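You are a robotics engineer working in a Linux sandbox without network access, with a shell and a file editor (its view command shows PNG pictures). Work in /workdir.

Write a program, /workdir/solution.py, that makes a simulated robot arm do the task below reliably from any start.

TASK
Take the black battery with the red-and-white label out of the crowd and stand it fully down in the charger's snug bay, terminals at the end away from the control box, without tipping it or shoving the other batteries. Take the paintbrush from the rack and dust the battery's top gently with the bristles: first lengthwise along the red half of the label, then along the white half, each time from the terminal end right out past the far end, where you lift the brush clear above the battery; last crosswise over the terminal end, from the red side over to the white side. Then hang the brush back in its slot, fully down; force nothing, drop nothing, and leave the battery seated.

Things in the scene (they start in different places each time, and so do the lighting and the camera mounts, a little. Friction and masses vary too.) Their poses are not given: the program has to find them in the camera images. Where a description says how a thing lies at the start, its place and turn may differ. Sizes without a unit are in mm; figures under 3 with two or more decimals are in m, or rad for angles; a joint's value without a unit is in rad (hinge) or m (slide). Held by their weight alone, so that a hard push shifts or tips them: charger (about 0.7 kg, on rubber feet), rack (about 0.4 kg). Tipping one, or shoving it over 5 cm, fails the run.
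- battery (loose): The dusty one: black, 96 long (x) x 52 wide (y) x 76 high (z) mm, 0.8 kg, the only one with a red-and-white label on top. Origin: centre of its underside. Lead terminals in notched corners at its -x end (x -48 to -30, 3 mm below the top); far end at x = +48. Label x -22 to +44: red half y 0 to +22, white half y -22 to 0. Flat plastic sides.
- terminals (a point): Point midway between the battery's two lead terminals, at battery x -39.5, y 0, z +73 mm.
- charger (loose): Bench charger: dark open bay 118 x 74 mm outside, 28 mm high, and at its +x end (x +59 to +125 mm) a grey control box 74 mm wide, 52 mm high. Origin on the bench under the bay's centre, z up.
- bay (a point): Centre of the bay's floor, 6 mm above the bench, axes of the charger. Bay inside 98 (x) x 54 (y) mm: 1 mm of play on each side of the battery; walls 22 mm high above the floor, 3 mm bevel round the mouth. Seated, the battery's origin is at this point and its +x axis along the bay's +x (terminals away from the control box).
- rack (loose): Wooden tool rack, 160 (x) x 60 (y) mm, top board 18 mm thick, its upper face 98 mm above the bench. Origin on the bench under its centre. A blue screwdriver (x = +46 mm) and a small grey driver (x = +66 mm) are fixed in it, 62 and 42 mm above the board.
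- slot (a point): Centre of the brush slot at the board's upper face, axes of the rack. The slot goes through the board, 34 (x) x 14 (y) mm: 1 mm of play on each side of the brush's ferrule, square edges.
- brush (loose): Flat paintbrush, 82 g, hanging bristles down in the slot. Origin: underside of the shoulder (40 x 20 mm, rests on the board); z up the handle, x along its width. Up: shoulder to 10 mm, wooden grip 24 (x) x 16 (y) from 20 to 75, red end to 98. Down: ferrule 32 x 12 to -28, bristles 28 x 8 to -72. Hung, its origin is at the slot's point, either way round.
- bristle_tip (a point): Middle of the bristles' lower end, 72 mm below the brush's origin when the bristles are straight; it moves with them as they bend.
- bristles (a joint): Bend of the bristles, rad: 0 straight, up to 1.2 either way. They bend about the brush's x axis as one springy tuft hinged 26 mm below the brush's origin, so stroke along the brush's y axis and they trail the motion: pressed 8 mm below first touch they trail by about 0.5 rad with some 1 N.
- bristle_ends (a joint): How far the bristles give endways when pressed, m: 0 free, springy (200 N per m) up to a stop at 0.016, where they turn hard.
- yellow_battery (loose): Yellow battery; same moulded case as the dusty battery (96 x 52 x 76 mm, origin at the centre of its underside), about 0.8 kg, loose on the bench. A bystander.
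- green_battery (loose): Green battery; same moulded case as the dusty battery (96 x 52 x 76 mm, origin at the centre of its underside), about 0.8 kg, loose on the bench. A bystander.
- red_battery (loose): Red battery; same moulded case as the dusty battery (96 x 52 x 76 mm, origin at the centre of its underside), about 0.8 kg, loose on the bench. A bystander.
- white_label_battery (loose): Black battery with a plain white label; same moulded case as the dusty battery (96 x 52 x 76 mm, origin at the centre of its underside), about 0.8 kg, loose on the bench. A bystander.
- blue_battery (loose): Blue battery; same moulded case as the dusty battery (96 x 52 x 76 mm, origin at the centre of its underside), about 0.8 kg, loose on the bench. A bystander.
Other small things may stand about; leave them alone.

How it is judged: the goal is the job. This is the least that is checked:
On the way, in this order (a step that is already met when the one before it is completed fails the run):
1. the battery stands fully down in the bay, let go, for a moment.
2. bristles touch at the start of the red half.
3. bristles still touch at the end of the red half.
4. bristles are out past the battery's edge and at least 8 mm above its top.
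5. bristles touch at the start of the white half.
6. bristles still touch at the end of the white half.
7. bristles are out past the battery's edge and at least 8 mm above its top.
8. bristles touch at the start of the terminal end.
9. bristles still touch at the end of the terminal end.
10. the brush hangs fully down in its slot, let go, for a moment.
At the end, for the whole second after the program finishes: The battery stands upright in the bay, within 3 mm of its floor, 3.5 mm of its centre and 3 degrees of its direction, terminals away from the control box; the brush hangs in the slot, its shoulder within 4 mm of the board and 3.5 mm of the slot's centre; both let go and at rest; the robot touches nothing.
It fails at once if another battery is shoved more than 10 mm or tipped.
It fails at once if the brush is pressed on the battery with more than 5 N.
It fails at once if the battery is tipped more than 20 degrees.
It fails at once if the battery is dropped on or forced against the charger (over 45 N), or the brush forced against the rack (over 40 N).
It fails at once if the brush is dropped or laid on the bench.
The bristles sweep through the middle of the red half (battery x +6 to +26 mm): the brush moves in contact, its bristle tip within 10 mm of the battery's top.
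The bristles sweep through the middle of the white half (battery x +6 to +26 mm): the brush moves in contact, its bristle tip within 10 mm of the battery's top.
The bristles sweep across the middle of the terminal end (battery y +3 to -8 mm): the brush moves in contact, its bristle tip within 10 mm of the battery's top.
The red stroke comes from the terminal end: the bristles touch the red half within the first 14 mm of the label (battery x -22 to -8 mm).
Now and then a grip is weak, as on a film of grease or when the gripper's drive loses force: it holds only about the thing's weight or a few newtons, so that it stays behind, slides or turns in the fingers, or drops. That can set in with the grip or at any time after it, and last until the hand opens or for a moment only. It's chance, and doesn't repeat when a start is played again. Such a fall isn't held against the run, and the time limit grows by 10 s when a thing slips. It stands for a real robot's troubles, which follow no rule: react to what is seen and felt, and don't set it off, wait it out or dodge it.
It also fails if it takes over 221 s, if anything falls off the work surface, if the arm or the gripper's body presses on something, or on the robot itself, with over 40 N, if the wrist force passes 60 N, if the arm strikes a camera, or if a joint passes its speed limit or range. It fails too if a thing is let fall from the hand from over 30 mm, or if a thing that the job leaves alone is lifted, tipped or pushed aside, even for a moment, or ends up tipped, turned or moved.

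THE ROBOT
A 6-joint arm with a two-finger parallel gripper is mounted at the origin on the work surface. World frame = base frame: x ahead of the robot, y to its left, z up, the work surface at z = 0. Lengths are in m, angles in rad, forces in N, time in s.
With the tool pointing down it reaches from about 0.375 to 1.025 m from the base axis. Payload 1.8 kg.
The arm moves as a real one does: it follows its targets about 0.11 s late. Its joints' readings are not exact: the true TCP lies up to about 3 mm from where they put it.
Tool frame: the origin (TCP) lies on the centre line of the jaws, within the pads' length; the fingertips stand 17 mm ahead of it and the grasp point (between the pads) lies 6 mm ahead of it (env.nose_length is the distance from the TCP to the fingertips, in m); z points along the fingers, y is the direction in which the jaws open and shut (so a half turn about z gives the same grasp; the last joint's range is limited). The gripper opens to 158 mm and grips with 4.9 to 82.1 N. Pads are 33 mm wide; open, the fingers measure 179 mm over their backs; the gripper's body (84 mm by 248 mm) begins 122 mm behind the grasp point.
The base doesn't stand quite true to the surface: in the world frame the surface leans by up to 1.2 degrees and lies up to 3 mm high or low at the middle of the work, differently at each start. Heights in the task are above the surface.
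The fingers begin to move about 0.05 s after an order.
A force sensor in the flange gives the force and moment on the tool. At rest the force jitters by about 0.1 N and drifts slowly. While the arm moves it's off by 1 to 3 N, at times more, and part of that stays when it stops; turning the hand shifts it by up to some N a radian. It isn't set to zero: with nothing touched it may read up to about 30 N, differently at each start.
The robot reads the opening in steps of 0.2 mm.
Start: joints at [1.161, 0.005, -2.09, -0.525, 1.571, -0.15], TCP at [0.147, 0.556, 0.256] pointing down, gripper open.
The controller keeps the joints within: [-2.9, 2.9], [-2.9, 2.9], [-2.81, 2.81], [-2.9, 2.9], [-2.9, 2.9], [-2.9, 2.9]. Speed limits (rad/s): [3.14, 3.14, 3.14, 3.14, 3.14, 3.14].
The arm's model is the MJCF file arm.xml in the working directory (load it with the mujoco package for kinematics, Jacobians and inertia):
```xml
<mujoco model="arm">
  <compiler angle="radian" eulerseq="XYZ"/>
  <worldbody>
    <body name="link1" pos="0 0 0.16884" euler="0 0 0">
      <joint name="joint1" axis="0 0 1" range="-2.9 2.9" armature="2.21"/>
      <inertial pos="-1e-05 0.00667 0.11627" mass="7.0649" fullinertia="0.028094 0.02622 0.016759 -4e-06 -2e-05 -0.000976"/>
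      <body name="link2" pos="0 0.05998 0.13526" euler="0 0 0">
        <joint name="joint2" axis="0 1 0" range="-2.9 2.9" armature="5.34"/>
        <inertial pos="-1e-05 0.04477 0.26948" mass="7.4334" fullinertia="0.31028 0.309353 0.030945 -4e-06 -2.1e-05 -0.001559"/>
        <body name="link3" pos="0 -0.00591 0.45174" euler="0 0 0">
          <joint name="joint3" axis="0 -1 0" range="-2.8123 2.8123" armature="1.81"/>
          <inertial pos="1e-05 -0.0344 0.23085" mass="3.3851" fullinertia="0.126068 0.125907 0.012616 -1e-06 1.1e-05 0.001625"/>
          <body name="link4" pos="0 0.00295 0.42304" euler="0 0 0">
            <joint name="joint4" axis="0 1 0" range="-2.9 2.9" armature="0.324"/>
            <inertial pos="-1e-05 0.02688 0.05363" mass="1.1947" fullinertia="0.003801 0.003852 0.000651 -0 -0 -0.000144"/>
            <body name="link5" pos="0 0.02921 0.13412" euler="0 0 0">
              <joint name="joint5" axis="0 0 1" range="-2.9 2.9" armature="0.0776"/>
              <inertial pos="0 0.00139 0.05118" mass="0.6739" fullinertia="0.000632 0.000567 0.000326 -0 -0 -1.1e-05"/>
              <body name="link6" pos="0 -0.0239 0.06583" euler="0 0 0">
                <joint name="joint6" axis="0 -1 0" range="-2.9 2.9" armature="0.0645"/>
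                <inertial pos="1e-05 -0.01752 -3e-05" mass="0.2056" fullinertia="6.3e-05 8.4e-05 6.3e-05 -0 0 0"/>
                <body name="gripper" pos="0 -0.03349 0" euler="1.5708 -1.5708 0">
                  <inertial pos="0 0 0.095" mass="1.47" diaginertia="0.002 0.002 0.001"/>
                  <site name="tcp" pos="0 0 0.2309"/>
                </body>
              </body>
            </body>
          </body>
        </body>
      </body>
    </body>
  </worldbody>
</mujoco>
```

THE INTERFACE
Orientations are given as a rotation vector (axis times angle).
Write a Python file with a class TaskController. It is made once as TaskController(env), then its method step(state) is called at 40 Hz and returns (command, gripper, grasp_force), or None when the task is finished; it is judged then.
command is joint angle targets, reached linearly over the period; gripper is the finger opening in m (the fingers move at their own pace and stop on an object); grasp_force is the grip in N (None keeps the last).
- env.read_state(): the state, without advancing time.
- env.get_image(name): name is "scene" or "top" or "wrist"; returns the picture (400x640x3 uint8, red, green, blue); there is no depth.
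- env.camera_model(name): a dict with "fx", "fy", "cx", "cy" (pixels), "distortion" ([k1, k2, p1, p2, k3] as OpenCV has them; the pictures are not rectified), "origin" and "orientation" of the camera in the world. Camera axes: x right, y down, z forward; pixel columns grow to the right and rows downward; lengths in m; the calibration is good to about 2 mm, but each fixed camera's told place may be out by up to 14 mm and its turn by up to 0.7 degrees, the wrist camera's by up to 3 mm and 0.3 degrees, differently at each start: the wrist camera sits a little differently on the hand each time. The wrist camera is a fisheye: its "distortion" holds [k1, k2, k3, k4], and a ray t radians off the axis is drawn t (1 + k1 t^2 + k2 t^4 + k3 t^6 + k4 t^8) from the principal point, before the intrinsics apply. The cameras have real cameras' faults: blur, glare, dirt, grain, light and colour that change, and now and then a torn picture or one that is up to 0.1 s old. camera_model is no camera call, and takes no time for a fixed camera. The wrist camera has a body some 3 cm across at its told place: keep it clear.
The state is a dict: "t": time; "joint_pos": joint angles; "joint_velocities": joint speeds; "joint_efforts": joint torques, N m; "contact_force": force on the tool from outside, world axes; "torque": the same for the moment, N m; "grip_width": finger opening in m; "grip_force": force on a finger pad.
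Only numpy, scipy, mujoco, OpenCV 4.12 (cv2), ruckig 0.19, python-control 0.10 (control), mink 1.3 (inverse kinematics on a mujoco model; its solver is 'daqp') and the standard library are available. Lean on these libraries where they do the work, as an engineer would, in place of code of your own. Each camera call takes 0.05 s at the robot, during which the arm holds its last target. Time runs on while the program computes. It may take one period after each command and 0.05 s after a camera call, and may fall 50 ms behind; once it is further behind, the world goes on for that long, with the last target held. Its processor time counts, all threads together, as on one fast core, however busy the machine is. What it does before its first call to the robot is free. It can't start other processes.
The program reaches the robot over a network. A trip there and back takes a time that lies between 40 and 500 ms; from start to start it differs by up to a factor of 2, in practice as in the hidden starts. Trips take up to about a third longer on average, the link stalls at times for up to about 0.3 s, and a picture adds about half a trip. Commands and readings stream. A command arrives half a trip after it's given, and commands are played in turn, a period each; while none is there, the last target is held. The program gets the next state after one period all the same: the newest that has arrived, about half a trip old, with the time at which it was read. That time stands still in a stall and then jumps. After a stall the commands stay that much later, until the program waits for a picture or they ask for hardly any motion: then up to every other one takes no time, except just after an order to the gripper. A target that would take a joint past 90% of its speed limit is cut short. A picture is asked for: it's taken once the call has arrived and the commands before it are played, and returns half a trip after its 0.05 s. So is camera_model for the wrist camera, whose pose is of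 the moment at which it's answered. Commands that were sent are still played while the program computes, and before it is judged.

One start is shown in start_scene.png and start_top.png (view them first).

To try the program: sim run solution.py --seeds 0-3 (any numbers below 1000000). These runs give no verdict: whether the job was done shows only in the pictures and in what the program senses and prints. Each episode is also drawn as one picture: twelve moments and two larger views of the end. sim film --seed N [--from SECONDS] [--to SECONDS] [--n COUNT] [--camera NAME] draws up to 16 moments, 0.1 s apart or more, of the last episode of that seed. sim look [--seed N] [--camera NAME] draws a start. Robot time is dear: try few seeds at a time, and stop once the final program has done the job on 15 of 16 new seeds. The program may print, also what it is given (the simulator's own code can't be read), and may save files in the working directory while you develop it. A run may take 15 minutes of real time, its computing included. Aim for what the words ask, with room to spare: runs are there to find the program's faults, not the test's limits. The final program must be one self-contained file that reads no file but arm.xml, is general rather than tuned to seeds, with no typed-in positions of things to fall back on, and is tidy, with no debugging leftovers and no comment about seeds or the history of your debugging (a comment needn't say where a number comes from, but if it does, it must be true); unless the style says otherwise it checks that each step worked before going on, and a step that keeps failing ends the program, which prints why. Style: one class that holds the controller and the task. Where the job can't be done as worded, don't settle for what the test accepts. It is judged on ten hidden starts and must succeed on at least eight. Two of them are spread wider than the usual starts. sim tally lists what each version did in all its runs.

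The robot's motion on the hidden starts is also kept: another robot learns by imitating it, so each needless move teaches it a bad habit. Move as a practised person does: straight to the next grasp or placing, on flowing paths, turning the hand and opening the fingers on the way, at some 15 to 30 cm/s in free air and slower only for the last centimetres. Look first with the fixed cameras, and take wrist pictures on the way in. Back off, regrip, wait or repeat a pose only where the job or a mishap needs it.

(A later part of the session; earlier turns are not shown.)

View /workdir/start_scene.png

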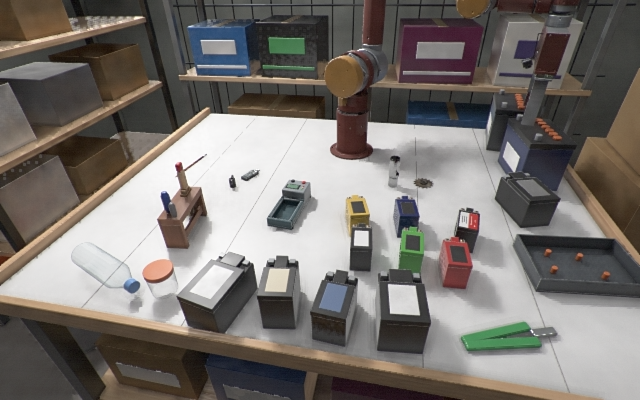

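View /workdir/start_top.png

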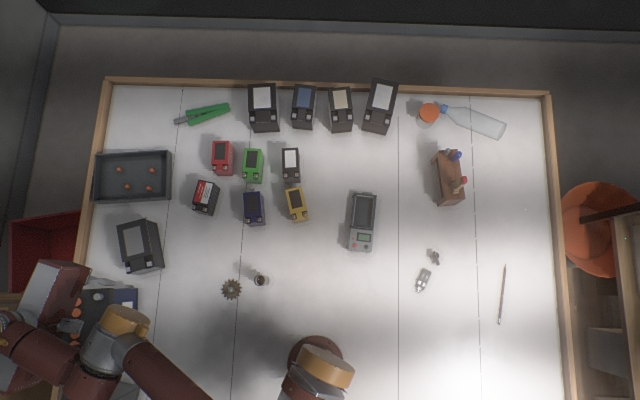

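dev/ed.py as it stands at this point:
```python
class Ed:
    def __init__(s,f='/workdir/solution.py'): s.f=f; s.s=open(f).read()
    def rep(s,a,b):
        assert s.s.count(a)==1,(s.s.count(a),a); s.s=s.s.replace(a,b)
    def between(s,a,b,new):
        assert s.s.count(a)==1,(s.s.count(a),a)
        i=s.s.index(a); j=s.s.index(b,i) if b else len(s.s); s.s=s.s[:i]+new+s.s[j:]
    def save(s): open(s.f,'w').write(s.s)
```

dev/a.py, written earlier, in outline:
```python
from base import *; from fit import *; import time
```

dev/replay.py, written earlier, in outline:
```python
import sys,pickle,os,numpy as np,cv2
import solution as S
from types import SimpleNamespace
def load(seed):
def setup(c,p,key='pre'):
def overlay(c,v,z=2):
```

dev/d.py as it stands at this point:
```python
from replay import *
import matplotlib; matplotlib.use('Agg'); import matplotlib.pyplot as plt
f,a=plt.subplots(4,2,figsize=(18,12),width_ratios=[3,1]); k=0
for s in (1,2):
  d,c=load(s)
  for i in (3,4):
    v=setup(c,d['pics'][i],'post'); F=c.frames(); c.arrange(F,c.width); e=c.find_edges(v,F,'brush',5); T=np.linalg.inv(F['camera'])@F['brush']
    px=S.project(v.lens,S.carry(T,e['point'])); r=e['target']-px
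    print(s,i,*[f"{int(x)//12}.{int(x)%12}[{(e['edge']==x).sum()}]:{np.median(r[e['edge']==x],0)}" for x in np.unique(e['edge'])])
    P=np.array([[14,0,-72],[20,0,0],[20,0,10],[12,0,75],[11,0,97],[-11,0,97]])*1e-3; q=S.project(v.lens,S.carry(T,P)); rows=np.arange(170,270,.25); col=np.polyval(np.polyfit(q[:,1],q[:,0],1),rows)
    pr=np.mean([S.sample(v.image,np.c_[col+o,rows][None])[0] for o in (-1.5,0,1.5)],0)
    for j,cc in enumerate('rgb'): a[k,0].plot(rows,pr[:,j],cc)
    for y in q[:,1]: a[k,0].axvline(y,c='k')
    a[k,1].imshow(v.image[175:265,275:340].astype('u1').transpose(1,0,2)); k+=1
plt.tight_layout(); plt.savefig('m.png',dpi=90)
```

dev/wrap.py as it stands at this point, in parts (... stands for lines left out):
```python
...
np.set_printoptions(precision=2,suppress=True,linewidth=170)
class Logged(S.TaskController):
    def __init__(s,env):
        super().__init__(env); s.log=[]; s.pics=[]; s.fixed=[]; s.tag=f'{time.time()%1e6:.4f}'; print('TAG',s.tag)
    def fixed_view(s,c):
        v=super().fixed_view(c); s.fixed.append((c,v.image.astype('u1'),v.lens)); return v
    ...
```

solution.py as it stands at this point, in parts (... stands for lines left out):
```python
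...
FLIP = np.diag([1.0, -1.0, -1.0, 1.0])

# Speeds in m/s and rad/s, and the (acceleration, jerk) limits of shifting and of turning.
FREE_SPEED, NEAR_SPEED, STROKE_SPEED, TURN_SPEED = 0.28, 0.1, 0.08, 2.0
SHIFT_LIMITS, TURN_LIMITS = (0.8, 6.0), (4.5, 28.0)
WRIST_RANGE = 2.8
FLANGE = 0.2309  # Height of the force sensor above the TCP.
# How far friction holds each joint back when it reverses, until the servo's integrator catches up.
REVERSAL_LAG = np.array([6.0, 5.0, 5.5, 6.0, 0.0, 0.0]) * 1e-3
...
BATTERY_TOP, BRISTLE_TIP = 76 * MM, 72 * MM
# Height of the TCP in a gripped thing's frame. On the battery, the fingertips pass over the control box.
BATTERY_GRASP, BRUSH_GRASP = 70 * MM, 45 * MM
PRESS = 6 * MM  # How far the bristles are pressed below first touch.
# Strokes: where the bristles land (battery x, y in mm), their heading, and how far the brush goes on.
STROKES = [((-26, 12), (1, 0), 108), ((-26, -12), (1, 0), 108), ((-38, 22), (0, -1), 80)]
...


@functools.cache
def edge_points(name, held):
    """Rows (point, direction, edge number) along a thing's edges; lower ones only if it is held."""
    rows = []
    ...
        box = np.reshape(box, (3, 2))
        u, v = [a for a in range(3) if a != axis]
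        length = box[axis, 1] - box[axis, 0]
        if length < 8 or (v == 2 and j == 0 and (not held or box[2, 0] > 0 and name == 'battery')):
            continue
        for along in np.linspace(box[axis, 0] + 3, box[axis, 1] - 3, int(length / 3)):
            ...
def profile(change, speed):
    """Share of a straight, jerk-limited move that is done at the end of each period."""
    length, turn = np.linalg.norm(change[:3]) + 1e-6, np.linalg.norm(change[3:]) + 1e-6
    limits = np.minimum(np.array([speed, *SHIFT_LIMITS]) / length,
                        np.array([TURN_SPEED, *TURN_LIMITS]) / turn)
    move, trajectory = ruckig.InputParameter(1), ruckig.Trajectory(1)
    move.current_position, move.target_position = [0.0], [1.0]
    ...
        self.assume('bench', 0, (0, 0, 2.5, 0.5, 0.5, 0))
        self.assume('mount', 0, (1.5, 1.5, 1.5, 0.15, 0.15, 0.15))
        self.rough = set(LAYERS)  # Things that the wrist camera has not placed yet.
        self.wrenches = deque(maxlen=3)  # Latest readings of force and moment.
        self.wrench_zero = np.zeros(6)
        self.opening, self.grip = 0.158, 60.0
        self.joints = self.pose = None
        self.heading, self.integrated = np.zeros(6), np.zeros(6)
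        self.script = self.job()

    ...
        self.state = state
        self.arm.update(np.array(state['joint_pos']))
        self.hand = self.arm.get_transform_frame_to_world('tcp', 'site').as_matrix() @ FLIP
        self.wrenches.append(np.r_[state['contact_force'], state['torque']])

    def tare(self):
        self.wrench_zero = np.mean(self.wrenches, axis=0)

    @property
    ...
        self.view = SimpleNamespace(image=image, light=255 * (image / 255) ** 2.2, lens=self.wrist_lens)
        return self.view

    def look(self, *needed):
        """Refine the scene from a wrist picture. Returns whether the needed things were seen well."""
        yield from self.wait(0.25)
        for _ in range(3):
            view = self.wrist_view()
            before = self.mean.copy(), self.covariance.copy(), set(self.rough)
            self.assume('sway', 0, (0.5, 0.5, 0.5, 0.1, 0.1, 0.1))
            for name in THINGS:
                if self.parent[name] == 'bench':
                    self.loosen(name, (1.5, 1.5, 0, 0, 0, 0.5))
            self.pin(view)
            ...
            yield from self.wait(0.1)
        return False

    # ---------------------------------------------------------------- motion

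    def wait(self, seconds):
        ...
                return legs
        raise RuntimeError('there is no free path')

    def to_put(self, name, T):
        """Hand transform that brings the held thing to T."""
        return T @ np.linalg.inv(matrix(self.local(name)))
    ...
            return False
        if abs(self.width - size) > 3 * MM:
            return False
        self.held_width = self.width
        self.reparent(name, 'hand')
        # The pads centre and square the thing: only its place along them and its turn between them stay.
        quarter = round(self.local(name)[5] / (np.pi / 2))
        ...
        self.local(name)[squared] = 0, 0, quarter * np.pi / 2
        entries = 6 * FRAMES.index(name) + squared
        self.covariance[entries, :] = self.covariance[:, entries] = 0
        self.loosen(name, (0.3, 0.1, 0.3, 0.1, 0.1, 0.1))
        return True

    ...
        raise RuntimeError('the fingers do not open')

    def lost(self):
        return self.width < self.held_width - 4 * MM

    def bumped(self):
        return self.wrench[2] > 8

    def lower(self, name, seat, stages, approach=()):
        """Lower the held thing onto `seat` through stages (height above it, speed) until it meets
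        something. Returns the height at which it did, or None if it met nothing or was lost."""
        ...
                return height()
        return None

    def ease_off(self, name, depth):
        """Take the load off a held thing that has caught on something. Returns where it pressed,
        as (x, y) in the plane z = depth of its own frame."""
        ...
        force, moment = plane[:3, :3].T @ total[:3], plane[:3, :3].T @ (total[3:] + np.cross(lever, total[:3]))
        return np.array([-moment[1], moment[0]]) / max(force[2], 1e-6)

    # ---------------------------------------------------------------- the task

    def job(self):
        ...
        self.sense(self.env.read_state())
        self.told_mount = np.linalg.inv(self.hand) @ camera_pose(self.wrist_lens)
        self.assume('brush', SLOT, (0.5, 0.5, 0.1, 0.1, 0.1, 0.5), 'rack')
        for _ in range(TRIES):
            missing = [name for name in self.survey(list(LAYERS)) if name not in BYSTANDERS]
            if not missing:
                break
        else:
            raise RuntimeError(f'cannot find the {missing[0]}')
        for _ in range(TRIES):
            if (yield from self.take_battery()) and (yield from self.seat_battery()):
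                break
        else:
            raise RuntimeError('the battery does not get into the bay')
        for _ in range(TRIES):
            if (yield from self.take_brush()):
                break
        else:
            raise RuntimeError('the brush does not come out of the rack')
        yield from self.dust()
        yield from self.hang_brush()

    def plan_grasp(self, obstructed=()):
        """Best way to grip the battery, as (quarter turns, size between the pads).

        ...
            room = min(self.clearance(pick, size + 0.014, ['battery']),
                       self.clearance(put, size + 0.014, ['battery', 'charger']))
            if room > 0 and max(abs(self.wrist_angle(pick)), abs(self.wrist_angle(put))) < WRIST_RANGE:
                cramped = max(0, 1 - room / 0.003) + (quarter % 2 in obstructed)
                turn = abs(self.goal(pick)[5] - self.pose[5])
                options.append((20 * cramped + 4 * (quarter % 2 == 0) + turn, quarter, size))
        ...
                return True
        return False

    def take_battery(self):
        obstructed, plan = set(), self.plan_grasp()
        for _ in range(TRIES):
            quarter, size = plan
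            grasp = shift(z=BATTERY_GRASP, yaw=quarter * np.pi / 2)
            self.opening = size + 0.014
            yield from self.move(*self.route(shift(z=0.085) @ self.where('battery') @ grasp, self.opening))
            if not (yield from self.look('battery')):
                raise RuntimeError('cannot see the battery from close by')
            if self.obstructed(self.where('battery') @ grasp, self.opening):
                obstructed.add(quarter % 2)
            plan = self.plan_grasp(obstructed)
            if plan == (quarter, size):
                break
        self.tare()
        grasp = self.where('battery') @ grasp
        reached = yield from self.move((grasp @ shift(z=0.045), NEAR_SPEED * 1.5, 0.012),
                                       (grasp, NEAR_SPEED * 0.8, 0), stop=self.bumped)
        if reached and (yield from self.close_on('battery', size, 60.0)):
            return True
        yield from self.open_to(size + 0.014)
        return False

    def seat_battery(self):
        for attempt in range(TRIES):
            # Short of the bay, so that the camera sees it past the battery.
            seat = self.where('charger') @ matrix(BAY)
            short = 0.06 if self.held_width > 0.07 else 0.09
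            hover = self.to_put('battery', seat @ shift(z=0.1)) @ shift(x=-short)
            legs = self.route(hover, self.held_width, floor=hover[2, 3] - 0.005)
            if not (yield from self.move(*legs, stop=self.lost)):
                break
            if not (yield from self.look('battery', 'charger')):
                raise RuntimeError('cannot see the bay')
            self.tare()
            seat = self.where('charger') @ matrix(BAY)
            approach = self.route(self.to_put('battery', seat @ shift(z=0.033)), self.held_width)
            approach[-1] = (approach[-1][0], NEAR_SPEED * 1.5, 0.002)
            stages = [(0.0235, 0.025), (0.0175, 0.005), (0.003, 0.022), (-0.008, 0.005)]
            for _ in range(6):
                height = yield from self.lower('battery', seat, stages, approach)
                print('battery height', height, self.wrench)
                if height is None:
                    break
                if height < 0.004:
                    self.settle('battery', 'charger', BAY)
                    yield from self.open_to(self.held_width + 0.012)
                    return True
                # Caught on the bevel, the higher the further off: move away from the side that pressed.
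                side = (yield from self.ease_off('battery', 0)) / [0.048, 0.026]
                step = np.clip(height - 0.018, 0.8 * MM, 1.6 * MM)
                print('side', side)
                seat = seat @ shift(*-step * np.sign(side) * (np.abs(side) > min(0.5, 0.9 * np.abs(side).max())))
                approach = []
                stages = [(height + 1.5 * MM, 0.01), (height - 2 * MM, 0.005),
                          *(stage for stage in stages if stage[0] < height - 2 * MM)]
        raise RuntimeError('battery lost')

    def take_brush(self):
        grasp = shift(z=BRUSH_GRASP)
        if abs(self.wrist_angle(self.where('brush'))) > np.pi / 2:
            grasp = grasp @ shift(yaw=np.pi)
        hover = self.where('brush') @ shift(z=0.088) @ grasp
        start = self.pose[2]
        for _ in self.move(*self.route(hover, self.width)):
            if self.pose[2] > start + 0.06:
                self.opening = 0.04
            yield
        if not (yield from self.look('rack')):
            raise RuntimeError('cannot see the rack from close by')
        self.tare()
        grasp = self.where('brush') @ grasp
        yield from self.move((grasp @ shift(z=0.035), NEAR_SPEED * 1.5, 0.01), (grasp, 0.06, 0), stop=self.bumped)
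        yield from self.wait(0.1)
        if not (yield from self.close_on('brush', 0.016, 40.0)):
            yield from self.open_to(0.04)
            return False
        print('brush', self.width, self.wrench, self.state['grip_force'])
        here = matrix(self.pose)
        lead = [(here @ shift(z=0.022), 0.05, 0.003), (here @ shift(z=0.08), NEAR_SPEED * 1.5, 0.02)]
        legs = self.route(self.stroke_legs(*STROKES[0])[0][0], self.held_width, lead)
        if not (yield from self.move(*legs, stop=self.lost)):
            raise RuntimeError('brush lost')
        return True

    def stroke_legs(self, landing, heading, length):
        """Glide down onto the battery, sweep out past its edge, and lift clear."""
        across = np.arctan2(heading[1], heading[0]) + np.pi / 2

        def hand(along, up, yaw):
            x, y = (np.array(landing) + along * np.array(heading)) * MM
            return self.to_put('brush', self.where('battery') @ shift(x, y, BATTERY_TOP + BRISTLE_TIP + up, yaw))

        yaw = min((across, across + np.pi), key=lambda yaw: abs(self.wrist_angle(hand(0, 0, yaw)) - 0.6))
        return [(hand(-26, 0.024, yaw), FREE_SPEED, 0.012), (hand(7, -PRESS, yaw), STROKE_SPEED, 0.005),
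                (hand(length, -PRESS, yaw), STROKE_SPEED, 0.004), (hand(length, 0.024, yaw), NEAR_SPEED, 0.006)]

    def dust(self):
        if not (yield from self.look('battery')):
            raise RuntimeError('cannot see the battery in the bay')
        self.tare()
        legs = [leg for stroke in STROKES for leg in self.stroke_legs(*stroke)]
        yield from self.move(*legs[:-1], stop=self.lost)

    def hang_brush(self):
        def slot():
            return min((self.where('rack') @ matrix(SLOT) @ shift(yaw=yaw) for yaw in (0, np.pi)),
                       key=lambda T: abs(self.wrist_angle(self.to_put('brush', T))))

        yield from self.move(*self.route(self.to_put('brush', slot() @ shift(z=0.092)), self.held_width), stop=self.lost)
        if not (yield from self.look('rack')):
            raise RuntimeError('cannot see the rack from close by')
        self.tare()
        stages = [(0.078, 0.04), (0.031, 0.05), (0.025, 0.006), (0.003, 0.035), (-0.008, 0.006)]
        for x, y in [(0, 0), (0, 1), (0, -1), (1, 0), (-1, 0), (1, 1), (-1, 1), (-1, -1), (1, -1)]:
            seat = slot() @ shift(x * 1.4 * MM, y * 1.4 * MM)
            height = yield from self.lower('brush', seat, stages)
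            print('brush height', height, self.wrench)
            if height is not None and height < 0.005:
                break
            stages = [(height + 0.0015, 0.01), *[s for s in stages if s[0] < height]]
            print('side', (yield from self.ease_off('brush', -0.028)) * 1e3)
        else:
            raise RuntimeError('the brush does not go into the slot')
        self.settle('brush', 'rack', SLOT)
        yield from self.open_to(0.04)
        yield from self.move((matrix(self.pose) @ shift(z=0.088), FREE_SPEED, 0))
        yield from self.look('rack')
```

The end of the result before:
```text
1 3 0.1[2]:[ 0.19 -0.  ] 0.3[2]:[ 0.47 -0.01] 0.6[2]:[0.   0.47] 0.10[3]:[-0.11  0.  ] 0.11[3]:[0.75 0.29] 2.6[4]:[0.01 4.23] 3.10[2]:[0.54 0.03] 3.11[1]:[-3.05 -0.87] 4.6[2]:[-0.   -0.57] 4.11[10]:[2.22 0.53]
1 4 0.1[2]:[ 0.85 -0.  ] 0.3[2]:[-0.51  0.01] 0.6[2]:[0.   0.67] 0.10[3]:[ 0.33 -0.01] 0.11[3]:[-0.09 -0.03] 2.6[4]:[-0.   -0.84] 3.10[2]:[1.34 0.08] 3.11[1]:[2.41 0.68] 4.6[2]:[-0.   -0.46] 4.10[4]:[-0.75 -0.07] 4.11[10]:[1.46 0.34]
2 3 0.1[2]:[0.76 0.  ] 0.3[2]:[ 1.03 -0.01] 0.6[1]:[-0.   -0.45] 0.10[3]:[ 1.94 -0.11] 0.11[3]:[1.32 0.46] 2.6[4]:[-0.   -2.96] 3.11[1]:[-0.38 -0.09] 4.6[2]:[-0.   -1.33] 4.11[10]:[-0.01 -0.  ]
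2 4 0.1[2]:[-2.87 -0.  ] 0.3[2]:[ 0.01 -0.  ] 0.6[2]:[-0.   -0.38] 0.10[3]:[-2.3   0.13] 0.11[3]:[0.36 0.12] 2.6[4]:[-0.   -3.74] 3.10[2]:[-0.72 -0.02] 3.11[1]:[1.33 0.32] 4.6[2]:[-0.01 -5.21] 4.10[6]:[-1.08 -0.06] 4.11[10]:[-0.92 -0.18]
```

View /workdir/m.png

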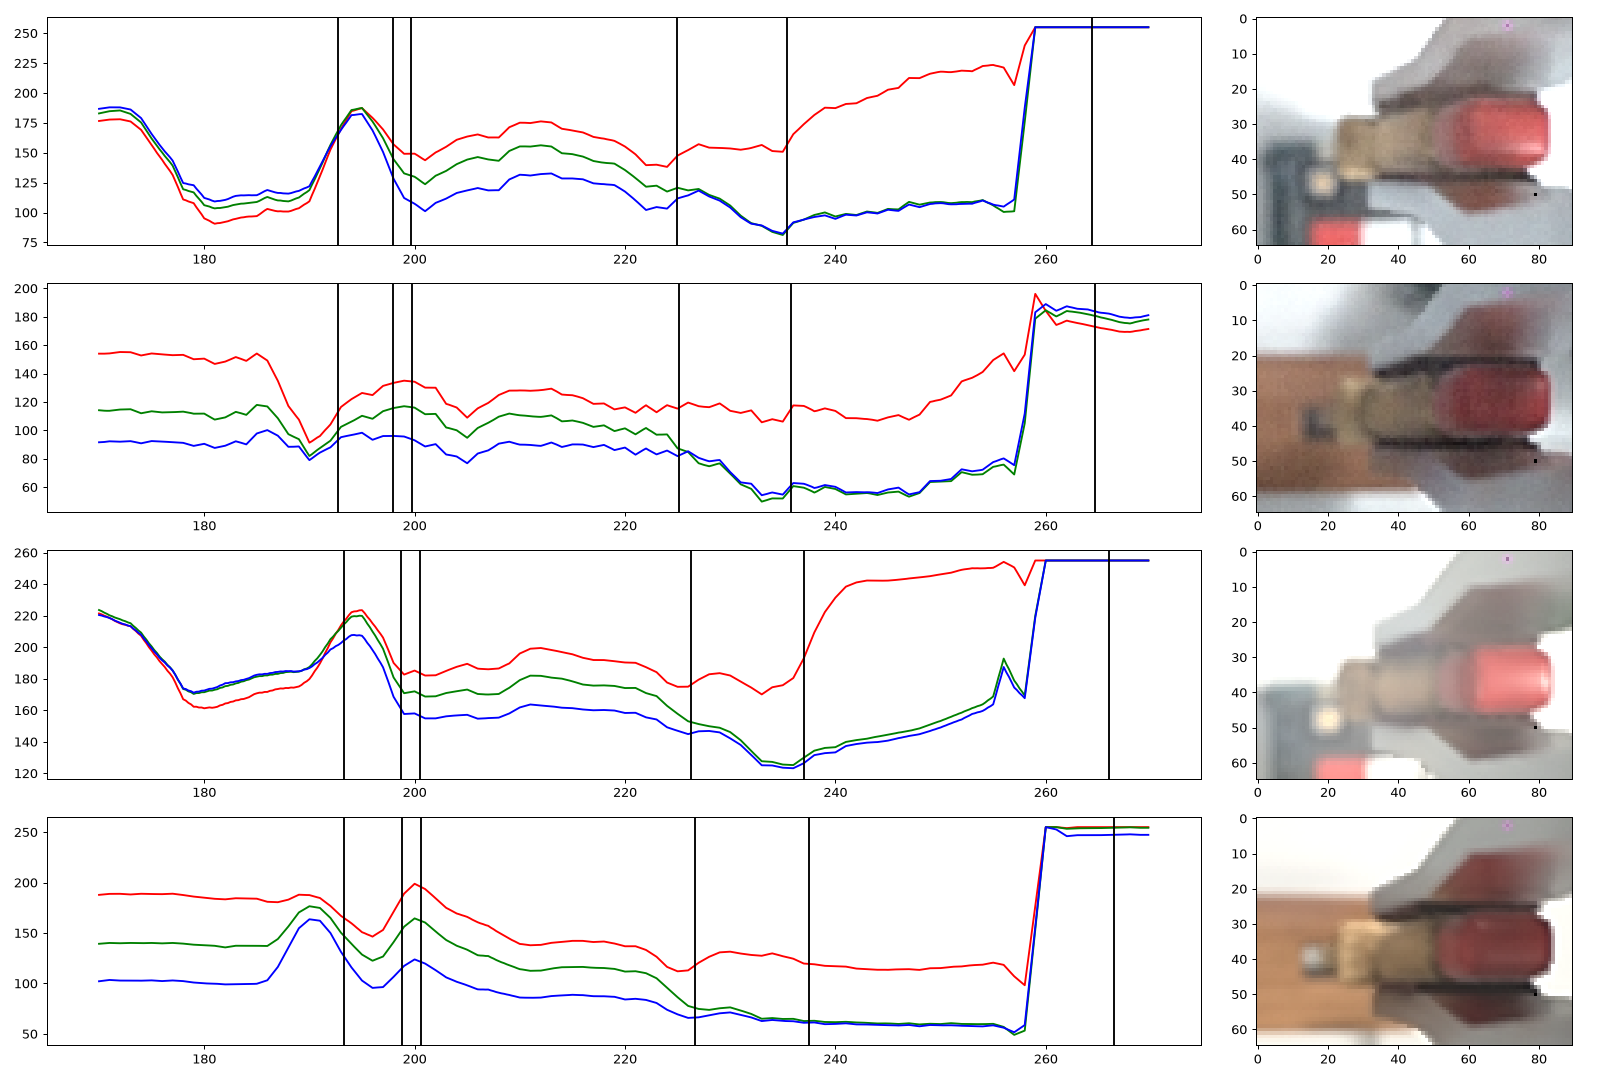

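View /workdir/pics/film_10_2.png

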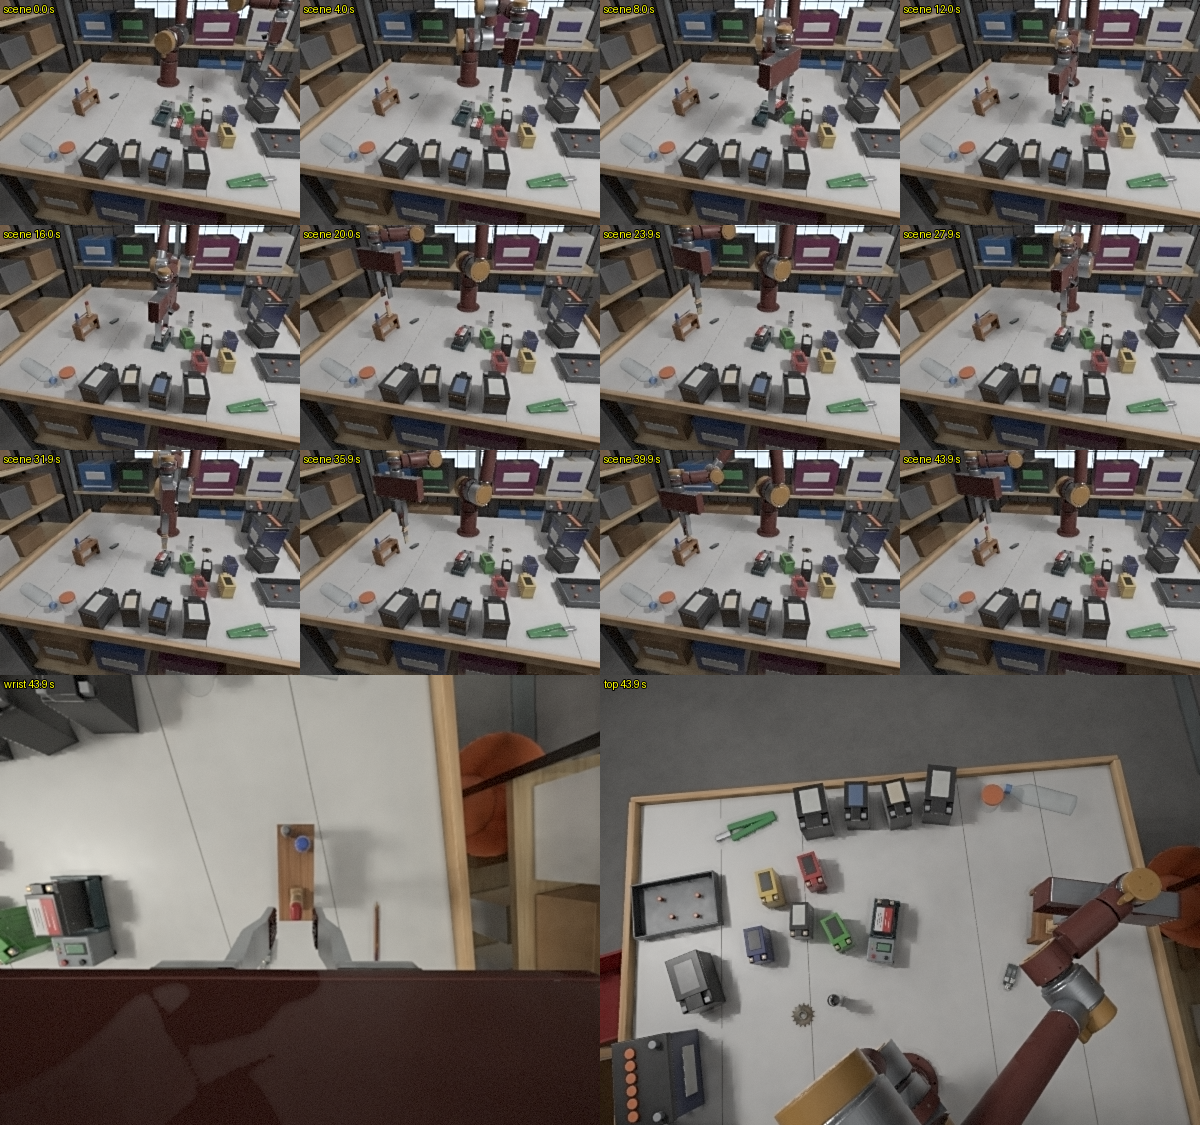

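```bash
cd /workdir/dev; python - <<'E'
from ed import Ed
e=Ed(); rep,between=e.rep,e.between
rep("""    limits = np.minimum(np.array([speed, *SHIFT_LIMITS]) / length,
""","""    acceleration, jerk = SHIFT_LIMITS
    limits = np.minimum(np.array([speed, acceleration, min(jerk, 4 * speed / RAMP ** 2)]) / length,
""")
rep("WRIST_RANGE = 2.8\n","RAMP = 0.3  # Least time in which a move gathers its speed, so that the arm does not shake.\nWRIST_RANGE = 2.8\n")
rep("PRESS = 6 * MM","RED_RIM = np.array([8, 0, 95.6]) * MM  # Where the rounded red end forms the brush's outline, seen along it.\nPRESS = 6 * MM")
rep("""def edge_points(name, held):""","""def edge_points(name, held):""")
rep("(not held or box[2, 0] > 0 and name == 'battery')","not (held and box[2, 0] == 0)")
between("    def look(self","    # ---------------------------------------------------------------- motion",'''    def belief(self):
        return self.mean.copy(), self.covariance.copy(), set(self.rough)

    def restore(self, belief):
        self.mean, self.covariance, self.rough = (part.copy() for part in belief)

    def refine(self, view):
        """Fit the scene to a wrist picture, allowing for a held battery having slid or turned."""
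        self.assume('sway', 0, (0.5, 0.5, 0.5, 0.1, 0.1, 0.1))
        for name in THINGS:
            if self.parent[name] == 'bench':
                self.loosen(name, (1.5, 1.5, 0, 0, 0, 0.5))
        self.pin(view)
        names = [name for name in LAYERS if name not in self.rough]
        before, height = self.belief(), self.local('battery')[2]
        quality = self.fit(view, names)
        if self.parent['battery'] == 'hand' and (
                quality['battery'] < 0.7 or abs(self.local('battery')[2] - height) > 4 * MM):
            fits = []
            for slide in np.arange(0, 25, 6) * MM:
                self.restore(before)
                self.local('battery')[2] -= slide
                self.loosen('battery', (4, 0, 5, *((4, 0) if self.held_width > 0.07 else (0, 4)), 0))
                fits.append((self.fit(view, names), self.belief()))
            quality, belief = max(fits, key=lambda fit: fit[0]['battery'])
            self.restore(belief)
        return quality

    def look(self, *needed):
        """Refine the scene from a wrist picture in which the needed things must be seen well."""
        yield from self.wait(0.25)
        for _ in range(TRIES):
            before = self.belief()
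            quality = self.refine(self.wrist_view())
            worst = min(needed, key=quality.get)
            if quality[worst] > 0.45:
                return
            self.restore(before)
            yield from self.wait(0.1)
        raise RuntimeError(f'cannot make out the {worst} from close by')

    def brush_slide(self):
        """How far below its believed place the last wrist picture shows the brush's red end."""
        frames = self.frames()
        to_camera = np.linalg.inv(frames['camera']) @ frames['brush']
        slides = np.arange(-16, 75, 0.5) * MM
        rim = RED_RIM * [-np.sign(np.linalg.inv(to_camera)[0, 3]), 1, 1]
        points = rim + slides[:, None] * [0, 0, -1] + np.array([-1.5, 0, 1.5])[:, None, None] * [0, MM, 0]
        pixels = project(self.wrist_lens, carry(to_camera, points))
        inner, outer = (sum(sample(self.view.image, pixels + [0, side * k]).mean(0) for k in (1, 2, 3)) / 3
                        for side in (-1, 1))
        inner, outer = ((colour[:, 0] - colour[:, 1]) / (colour[:, 0] + 30) for colour in (inner, outer))
        border = (inner - outer) * (pixels[1, :, 1] < HAND_ROW + 8)
        if border.max() < 0.1:
            return None
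        peak = np.flatnonzero(border > 0.8 * border.max())
        peak = peak[peak < peak[0] + 12]
        return np.average(slides[peak], weights=border[peak])

    def find_fallen_battery(self):
        """Search the wrist picture for the battery standing near where it left the fingers."""
        near = self.local('battery')[:2].copy()
        for _ in range(TRIES):
            view, frames, places = self.wrist_view(), self.frames(), []
            for height in np.array([0, 14, 28]) * MM:
                view.from_bench = np.linalg.inv(frames['camera']) @ frames['bench'] @ shift(z=height)
                place, = match(view, 'battery', near, 0.1, np.arange(0, 360, 12) * DEG, 4)
                place, = match(view, 'battery', place[1:3], 0.006, place[3] + np.arange(-8, 9, 2) * DEG, 2)
                places.append((*place, height))
            score, x, y, yaw, height = max(places)
            if score > 0.65:
                self.assume('battery', (x, y, height, 0, 0, yaw), (4, 4, 10, 5, 5, 3))
                self.fit(view, ['battery'])
                pose = self.local('battery').copy()
                if pose[2] < 10 * MM and np.linalg.norm(pose[:2] - self.local('charger')[:2]) > 0.05:
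                    self.assume('battery', pose * [1, 1, 0, 0, 0, 1], (4, 4, 0.4, 0.1, 0.1, 3))
                return
            yield from self.wait(0.2)
        raise RuntimeError('the battery slipped out of the grip and is not standing upright')

''')
rep("    def to_put(self",'''    def clear_above(self, hand, width):
        """The hand transform, raised if need be until nothing is near."""
        while self.clearance(hand, width) < 0.015:
            hand = shift(z=0.01) @ hand
        return hand

    def to_put(self''')
rep("self.loosen(name, (0.3, 0.1, 0.3, 0.1, 0.1, 0.1))","self.loosen(name, (0.3, 0.1, 0.6, 0.1, 0.1, 0.1))")
between("    def lower(self","    def ease_off",'''    def lower(self, name, seat, stages, limit, approach=()):
        """Lower the held thing onto `seat` through stages (height above it, speed) until it presses
        with `limit` newtons. Returns the height at which it did, or None if it never did."""
        path = self.path([*approach, *((self.to_put(name, seat @ shift(z=z)), speed, RAMP / 2 * speed)
                                       for z, speed in stages)])
        near = self.to_put(name, seat @ shift(z=stages[0][0]))[2, 3]
        tick = 0
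        for _ in range(len(path) + round(2.0 / PERIOD)):
            # A stalled link must not let the commands run far ahead of what has been felt.
            felt = path[max(tick - 20, 0), 2]
            if felt > near or self.hand[2, 3] < felt + 0.3 * MM or tick < 20:
                tick = min(tick + 1, len(path) - 1)
            self.pose = path[tick].copy()
            yield
            if self.lost() or self.hand[2, 3] < path[-1, 2] + 0.5 * MM:
                break
            if self.wrench[2] > (limit if self.hand[2, 3] < near else 8) or np.hypot(*self.wrench[:2]) > 12:
                self.pose[:3] = self.hand[:3, 3]
                return (np.linalg.inv(seat) @ self.where(name))[2, 3]
        return None

''')
between("    def ease_off","    # ---------------------------------------------------------------- the task",'''    def ease_off(self, name, half_size, depth=0.0):
        """Take the load off a held thing that has caught on an edge. Returns the side that pressed,
        in units of `half_size`, for the thing's section at z = depth."""
        section = self.where(name) @ shift(z=depth)
        lever = (self.hand @ shift(z=FLANGE))[:3, 3] - section[:3, 3]
        readings = [self.wrench]
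        for _ in itertools.chain(self.move((shift(z=1.5 * MM) @ matrix(self.pose), 0.02, 0)), self.wait(0.25)):
            yield
            readings.append(self.wrench)
        readings = np.array(readings)
        wrench = np.average(readings, axis=0, weights=np.maximum(readings[:, 2], 0.1) ** 2)
        force, moment = np.array([wrench[:3], wrench[3:] + np.cross(lever, wrench[:3])]) @ section[:3, :3]
        if np.hypot(*force[:2]) > 0.8 * force[2]:
            return -force[:2] / np.hypot(*force[:2])  # A wall, which pushes away from itself.
        return np.array([-moment[1], moment[0]]) / force[2] / half_size

''')
between("        for _ in range(TRIES):\n            if (yield from self.take_battery())","    def plan_grasp",'''        for _ in range(TRIES):
            if (yield from self.take_battery()) and (yield from self.seat_battery()):
                break
        else:
            raise RuntimeError('the battery keeps slipping or cannot be gripped')
        for _ in range(TRIES):
            if (yield from self.take_brush()):
                dusted = yield from self.dust()
                if (yield from self.hang_brush()) and dusted:
                    break
        else:
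            raise RuntimeError('the brush keeps slipping or does not reach the battery')
        yield from self.move((matrix(self.pose) @ shift(z=0.085), FREE_SPEED, 0))

''')
rep("def plan_grasp(self, obstructed=()):","def plan_grasp(self):")
rep("(quarter % 2 in obstructed)","(quarter % 2 in self.blocked)")
rep("        self.wrenches = deque","        self.blocked = set()  # Ways to grip the battery (0 sides, 1 ends) that something obstructs.\n        self.press = PRESS\n        self.wrenches = deque")
between("    def take_battery",None,'''    def take_battery(self):
        """Grip the battery where it stands. Returns whether that worked."""
        plan = self.plan_grasp()
        for _ in range(TRIES):
            quarter, size = plan
            grasp = shift(z=BATTERY_GRASP, yaw=quarter * np.pi / 2)
            self.opening = size + 0.014
            hover = self.clear_above(shift(z=0.085) @ self.where('battery') @ grasp, self.opening)
            yield from self.move(*self.route(hover, self.opening))
            yield from self.look('battery')
            if self.obstructed(self.where('battery') @ grasp, self.opening):
                self.blocked.add(quarter % 2)
            plan = self.plan_grasp()
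            if plan == (quarter, size):
                break
        self.tare()
        grasp = self.where('battery') @ grasp
        if not (yield from self.move((grasp @ shift(z=0.04), NEAR_SPEED, 0.02), (grasp, GENTLE_SPEED, 0),
                                     stop=self.bumped)):
            self.blocked.add(quarter % 2)
            return False
        if (yield from self.close_on('battery', size, 60.0)):
            return True
        yield from self.open_to(size + 0.014)
        return False

    def seat_battery(self):
        """Carry the battery to the bay and stand it there. Returns False if it must be taken again."""
        for _ in range(TRIES):
            # Stop short of the bay, so that the camera sees it past the battery.
            above = self.to_put('battery', self.where('charger') @ matrix(BAY) @ shift(z=0.1))
            hover = self.clear_above(above @ shift(x=-0.06 if self.held_width > 0.07 else -0.09), self.held_width)
            yield from self.move(*self.route(hover, self.held_width, floor=above[2, 3] - 0.005), stop=self.lost)
            yield from self.look('battery', 'charger')
            if not self.lost() and (yield from self.insert_battery()):
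                self.settle('battery', 'charger', BAY)
                yield from self.open_to(self.held_width + 0.012)
                return True
            if self.lost():
                return (yield from self.recover_battery())
        raise RuntimeError('the battery does not go down into the bay')

    def insert_battery(self):
        self.tare()
        seat = self.where('charger') @ matrix(BAY)
        *approach, (above, _, _) = self.route(self.to_put('battery', seat @ shift(z=0.034)), self.held_width)
        approach.append((above, NEAR_SPEED, 0.02))
        # Slowest where the battery may meet something: on the bevel and on the floor.
        stages = [(0.023, 0.03), (0.017, 0.005), (0.003, 0.022), (-0.008, 0.005)]
        for _ in range(6):
            height = yield from self.lower('battery', seat, stages, 4.5, approach)
            print('battery height', height, self.wrench)
            if height is None or height < 0.004:
                return height is not None
            # The higher on the bevel it caught, the further it must move from the side that pressed.
            side = yield from self.ease_off('battery', (0.048, 0.026))
            print('side', side)
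            step = np.clip(height - 0.018, 0.8 * MM, 1.6 * MM)
            seat = seat @ shift(*-step * np.sign(side) * (np.abs(side) > min(0.5, 0.9 * np.abs(side).max())))
            approach = []
            stages = [(height + 1.5 * MM, 0.01), (height - 2 * MM, 0.005),
                      *(stage for stage in stages if stage[0] < height - 2 * MM)]
        return False

    def recover_battery(self):
        """Find the battery after it has slipped out. Returns whether it fell right into its seat."""
        x, y, *_, yaw = pose_of(np.linalg.inv(self.where('bench')) @ self.lost_at @ matrix(self.local('battery')))
        self.assume('battery', (x, y, 0, 0, 0, yaw), (30, 30, 1, 1, 1, 20), 'bench')
        self.opening = self.held_width + 0.014
        hover = self.clear_above(shift(x, y, 0.19, self.pose[5]) @ shift(x=-0.03), self.opening)
        yield from self.move(*self.route(hover, self.opening))
        yield from self.wait(0.25)
        yield from self.find_fallen_battery()
        self.rough.add('charger')
        self.loosen('charger', (5, 5, 0, 0, 0, 3))
        self.refine(self.view)
        error = np.abs(self.relative('battery', 'charger')[0] - BAY) / MM_DEG
        if (error < (2.5, 2.5, 4, 3, 3, 2.5)).all():
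            self.assume('battery', BAY, (0.6, 0.6, 0.1, 0.1, 0.1, 0.5), 'charger')
            return True
        return False

    def slot(self):
        """The hung brush's frame, the way round that keeps the last joint near its middle."""
        slot = self.where('rack') @ matrix(SLOT)
        return slot if abs(self.wrist_angle(slot)) < np.pi / 2 else slot @ shift(yaw=np.pi)

    def take_brush(self):
        """Grip the hanging brush. Returns whether that worked."""
        grasp = self.slot() @ shift(z=BRUSH_GRASP)
        self.assume('brush', pose_of(np.linalg.inv(self.where('rack')) @ self.slot()),
                    (0.4, 0.4, 0.1, 0.1, 0.1, 0.5), 'rack')
        if np.linalg.norm(grasp[:3, 3] - self.pose[:3]) > 0.01:
            start = self.pose[2]
            for _ in self.move(*self.route(grasp @ shift(z=0.088), max(self.width, 0.04))):
                if self.pose[2] > start + 0.06 or self.opening < 0.04:
                    self.opening = 0.04
                yield
            yield from self.look('rack')
            if self.fell and abs(self.brush_slide() or 1) > 0.02:
                raise RuntimeError('the brush slipped out of the grip and is not in its slot')
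            print('hung slide', self.brush_slide())
            self.tare()
            grasp = self.slot() @ shift(z=BRUSH_GRASP)
            if not (yield from self.move((grasp @ shift(z=0.03), NEAR_SPEED, 0.02), (grasp, GENTLE_SPEED, 0),
                                         stop=self.bumped)):
                return False
            yield from self.wait(0.1)
        if (yield from self.close_on('brush', 0.016, 40.0)):
            return True
        yield from self.open_to(0.04)
        return False

    def stroke_legs(self, landing, heading, length):
        """Glide down onto the battery, sweep out past its edge, and lift clear."""
        def hand(along, up, yaw):
            x, y = (np.array(landing) + along * np.array(heading)) * MM
            return self.to_put('brush', self.where('battery') @ shift(x, y, BATTERY_TOP + BRISTLE_TIP + up, yaw))

        across = np.arctan2(heading[1], heading[0]) + np.pi / 2
        yaw = min((across, across + np.pi), key=lambda yaw: abs(self.wrist_angle(hand(0, 0, yaw)) - 0.6))
        return [(hand(-26, 0.024, yaw), FREE_SPEED, 0.012), (hand(7, -self.press, yaw), GENTLE_SPEED, 0.012),
                (hand(length, -self.press, yaw), GENTLE_SPEED, 0.005), (hand(length, 0.024, yaw), NEAR_SPEED, 0.008)]

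    def brush_slipped(self):
        """Whether the last picture shows the brush shifted in the fingers; if so, believes that."""
        slide = self.brush_slide()
        print('slide', slide)
        if slide is not None and abs(slide) < 4 * MM:
            return False
        # Out of sight, the red end has gone up behind the gripper's body.
        self.local('brush')[2] -= -0.02 if slide is None else slide
        return True

    def dust(self):
        """Draw the brush and make the strokes. Returns whether each was felt on the battery."""
        here = matrix(self.pose)
        draw = [(here @ shift(z=0.02), 0.05, 0.008), (here @ shift(z=0.088), NEAR_SPEED, 0.012)]
        legs = self.route(self.stroke_legs(*STROKES[0])[0][0], self.held_width, draw)
        if not (yield from self.move(*legs, stop=self.lost)):
            return False
        yield from self.look('battery')
        if self.lost() or self.brush_slipped():
            return False
        self.tare()
        to_top = np.linalg.inv(self.where('battery') @ shift(z=BATTERY_TOP))
        to_tip = matrix(self.local('brush')) @ shift(z=-BRISTLE_TIP)
        trace = []

        def trouble():
            trace.append([*(to_top @ self.hand @ to_tip)[:3, 3], self.wrench[2]])
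            return self.lost() or (trace[-1][2] < 0.015 and trace[-1][3] > 4)

        legs = [leg for stroke in STROKES for leg in self.stroke_legs(*stroke)]
        if not (yield from self.move(*legs[:-1], stop=trouble)):
            return False
        x, y, z, force = np.transpose(trace)
        down, level = z < 0, np.median(force[z > 0.003])
        zones = [(x > -15) & (x < 0.048) & (y > 0), (x > -15) & (x < 0.048) & (y < 0), (x < -0.03) & (np.abs(y) < 0.022)]
        zones = [(np.abs(x - 0.02) < 0.035) & (y > 0), (np.abs(x - 0.02) < 0.035) & (y < 0), (x < -0.03) & (np.abs(y) < 0.022)]
        print('strokes', level, [(round(force[down & zone].mean() - level, 2), round(z[down & zone].mean() * 1e3, 1)) for zone in zones], force.max())
        if all((down & zone).any() and force[down & zone].mean() > level + 0.25 for zone in zones):
            return True
        self.press = min(self.press + 3 * MM, 2 * PRESS)
        return False

    def hang_brush(self):
        """Hang the brush in its slot and let go. Returns whether it had stayed put in the fingers."""
        if not self.lost():
            hover = self.to_put('brush', self.slot() @ shift(z=0.094))
            yield from self.move(*self.route(hover, self.held_width), stop=self.lost)
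        if not self.lost():
            yield from self.look('rack')
        if self.lost():
            self.fell = True
            return False
        steady = not self.brush_slipped()
        self.tare()
        # Slowest where the brush may meet the board: with its ferrule and with its shoulder.
        margin = 0.003 if abs(self.local('brush')[2] + BRUSH_GRASP) < 0.004 else 0.008
        stages = [(0.078, 0.05), (0.028 + margin, 0.05), (0.028 - margin, 0.006), (margin, 0.035),
                  (-0.005 - margin, 0.006)]
        offsets = [np.array(offset) for offset in itertools.product((0, 1, -1, 2, -2), (0, 1, -1))]
        offset = offsets.pop(0)
        while True:
            height = yield from self.lower('brush', self.slot() @ shift(*offset * 1.4 * MM), stages, 2.5)
            print('brush height', height, self.wrench)
            if self.lost():
                self.fell = True
                return False
            if height is None:
                # A weak grip lets the brush slide up in the fingers instead of pressing.
                self.wrist_view()
                self.brush_slipped()
                height = (np.linalg.inv(self.slot()) @ self.where('brush'))[2, 3]
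            if height < 0.003 + margin:
                break
            if not offsets:
                raise RuntimeError('the brush does not go into the slot')
            side = yield from self.ease_off('brush', (0.016, 0.006), -0.028)
            print('side', side)
            aim = offset - side / max(np.abs(side).max(), 1e-6)
            offsets.sort(key=lambda other: np.linalg.norm(other - aim) + 0.3 * np.linalg.norm(other))
            offset = offsets.pop(0)
            stages = [(height + 1.5 * MM, 0.01), *(stage for stage in stages if stage[0] < height)]
        self.settle('brush', 'rack', pose_of(np.linalg.inv(self.where('rack')) @ self.slot()))
        yield from self.open_to(0.04)
        return steady
''')
rep("FREE_SPEED, NEAR_SPEED, STROKE_SPEED, TURN_SPEED = 0.28, 0.1, 0.08, 2.0","FREE_SPEED, NEAR_SPEED, GENTLE_SPEED, TURN_SPEED = 0.28, 0.16, 0.08, 2.0")
rep("""        return self.width < self.held_width - 4 * MM
""","""        return self.lost_at is not None
""")
rep("        self.held_width = self.width\n","        self.held_width, self.lost_at = self.width, None\n")
rep("state['torque']])\n","""state['torque']])
        if self.lost_at is None and self.width < self.held_width - 4 * MM:
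            self.lost_at = self.hand
""")
rep("        self.joints = self.pose = None\n","        self.held_width, self.lost_at, self.fell = 0.0, None, False\n        self.joints = self.pose = None\n")
rep("""            quality = self.refine(self.wrist_view())
""","""            view = self.wrist_view()
            if self.lost() and 'hand' in self.parent.values():
                return
            quality = self.refine(view)
""")
rep("            yield from self.look('battery', 'charger')\n","            if not self.lost():\n                yield from self.look('battery', 'charger')\n")
rep("        zones = [(x > -15) & (x < 0.048) & (y > 0), (x > -15) & (x < 0.048) & (y < 0), (x < -0.03) & (np.abs(y) < 0.022)]\n","")
e.save()
w=Ed('/workdir/dev/wrap.py'); w.rep("super().__init__(env);","super().__init__(env); s.q={};"); w.rep("s.q[m]","s.q.get(m,0)"); w.save()
E
cd ..; cat > dev/d.py <<'E'
from replay import *
for s in (1,2):
  d,c=load(s)
  for i in (2,3,4,5):
    c.view=setup(c,d['pics'][i],'post'); r=[]
    for dz in (0,.01,-.01):
        c.local('brush')[2]+=dz; r.append(c.brush_slide()); c.local('brush')[2]-=dz
    print(s,i,r)
E
python dev/d.py
```

```text
1 2 [np.float64(0.00035791682566092825), np.float64(0.010357916825660929), np.float64(-0.009642083174339072)]
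1 3 [np.float64(0.0027552009560916683), np.float64(0.012988065524847436), np.float64(-0.007260598769818432)]
1 4 [np.float64(0.002968289556938848), np.float64(0.012979182321386128), np.float64(-0.0072591020326848435)]
1 5 [np.float64(0.001359907902632702), np.float64(0.011359907902632702), np.float64(-0.0086400920973673)]
2 2 [np.float64(0.0018418884671667413), np.float64(0.011841888467166743), np.float64(-0.00815811153283326)]
2 3 [np.float64(0.003967199244215931), np.float64(0.013975828185843758), np.float64(-0.006258812099749138)]
2 4 [np.float64(0.005476662791626211), np.float64(0.015480541687348151), np.float64(-0.004739882459888743)]
2 5 [np.float64(0.006339669706890804), np.float64(0.016339669706890804), np.float64(-0.003660330293109197)]
```

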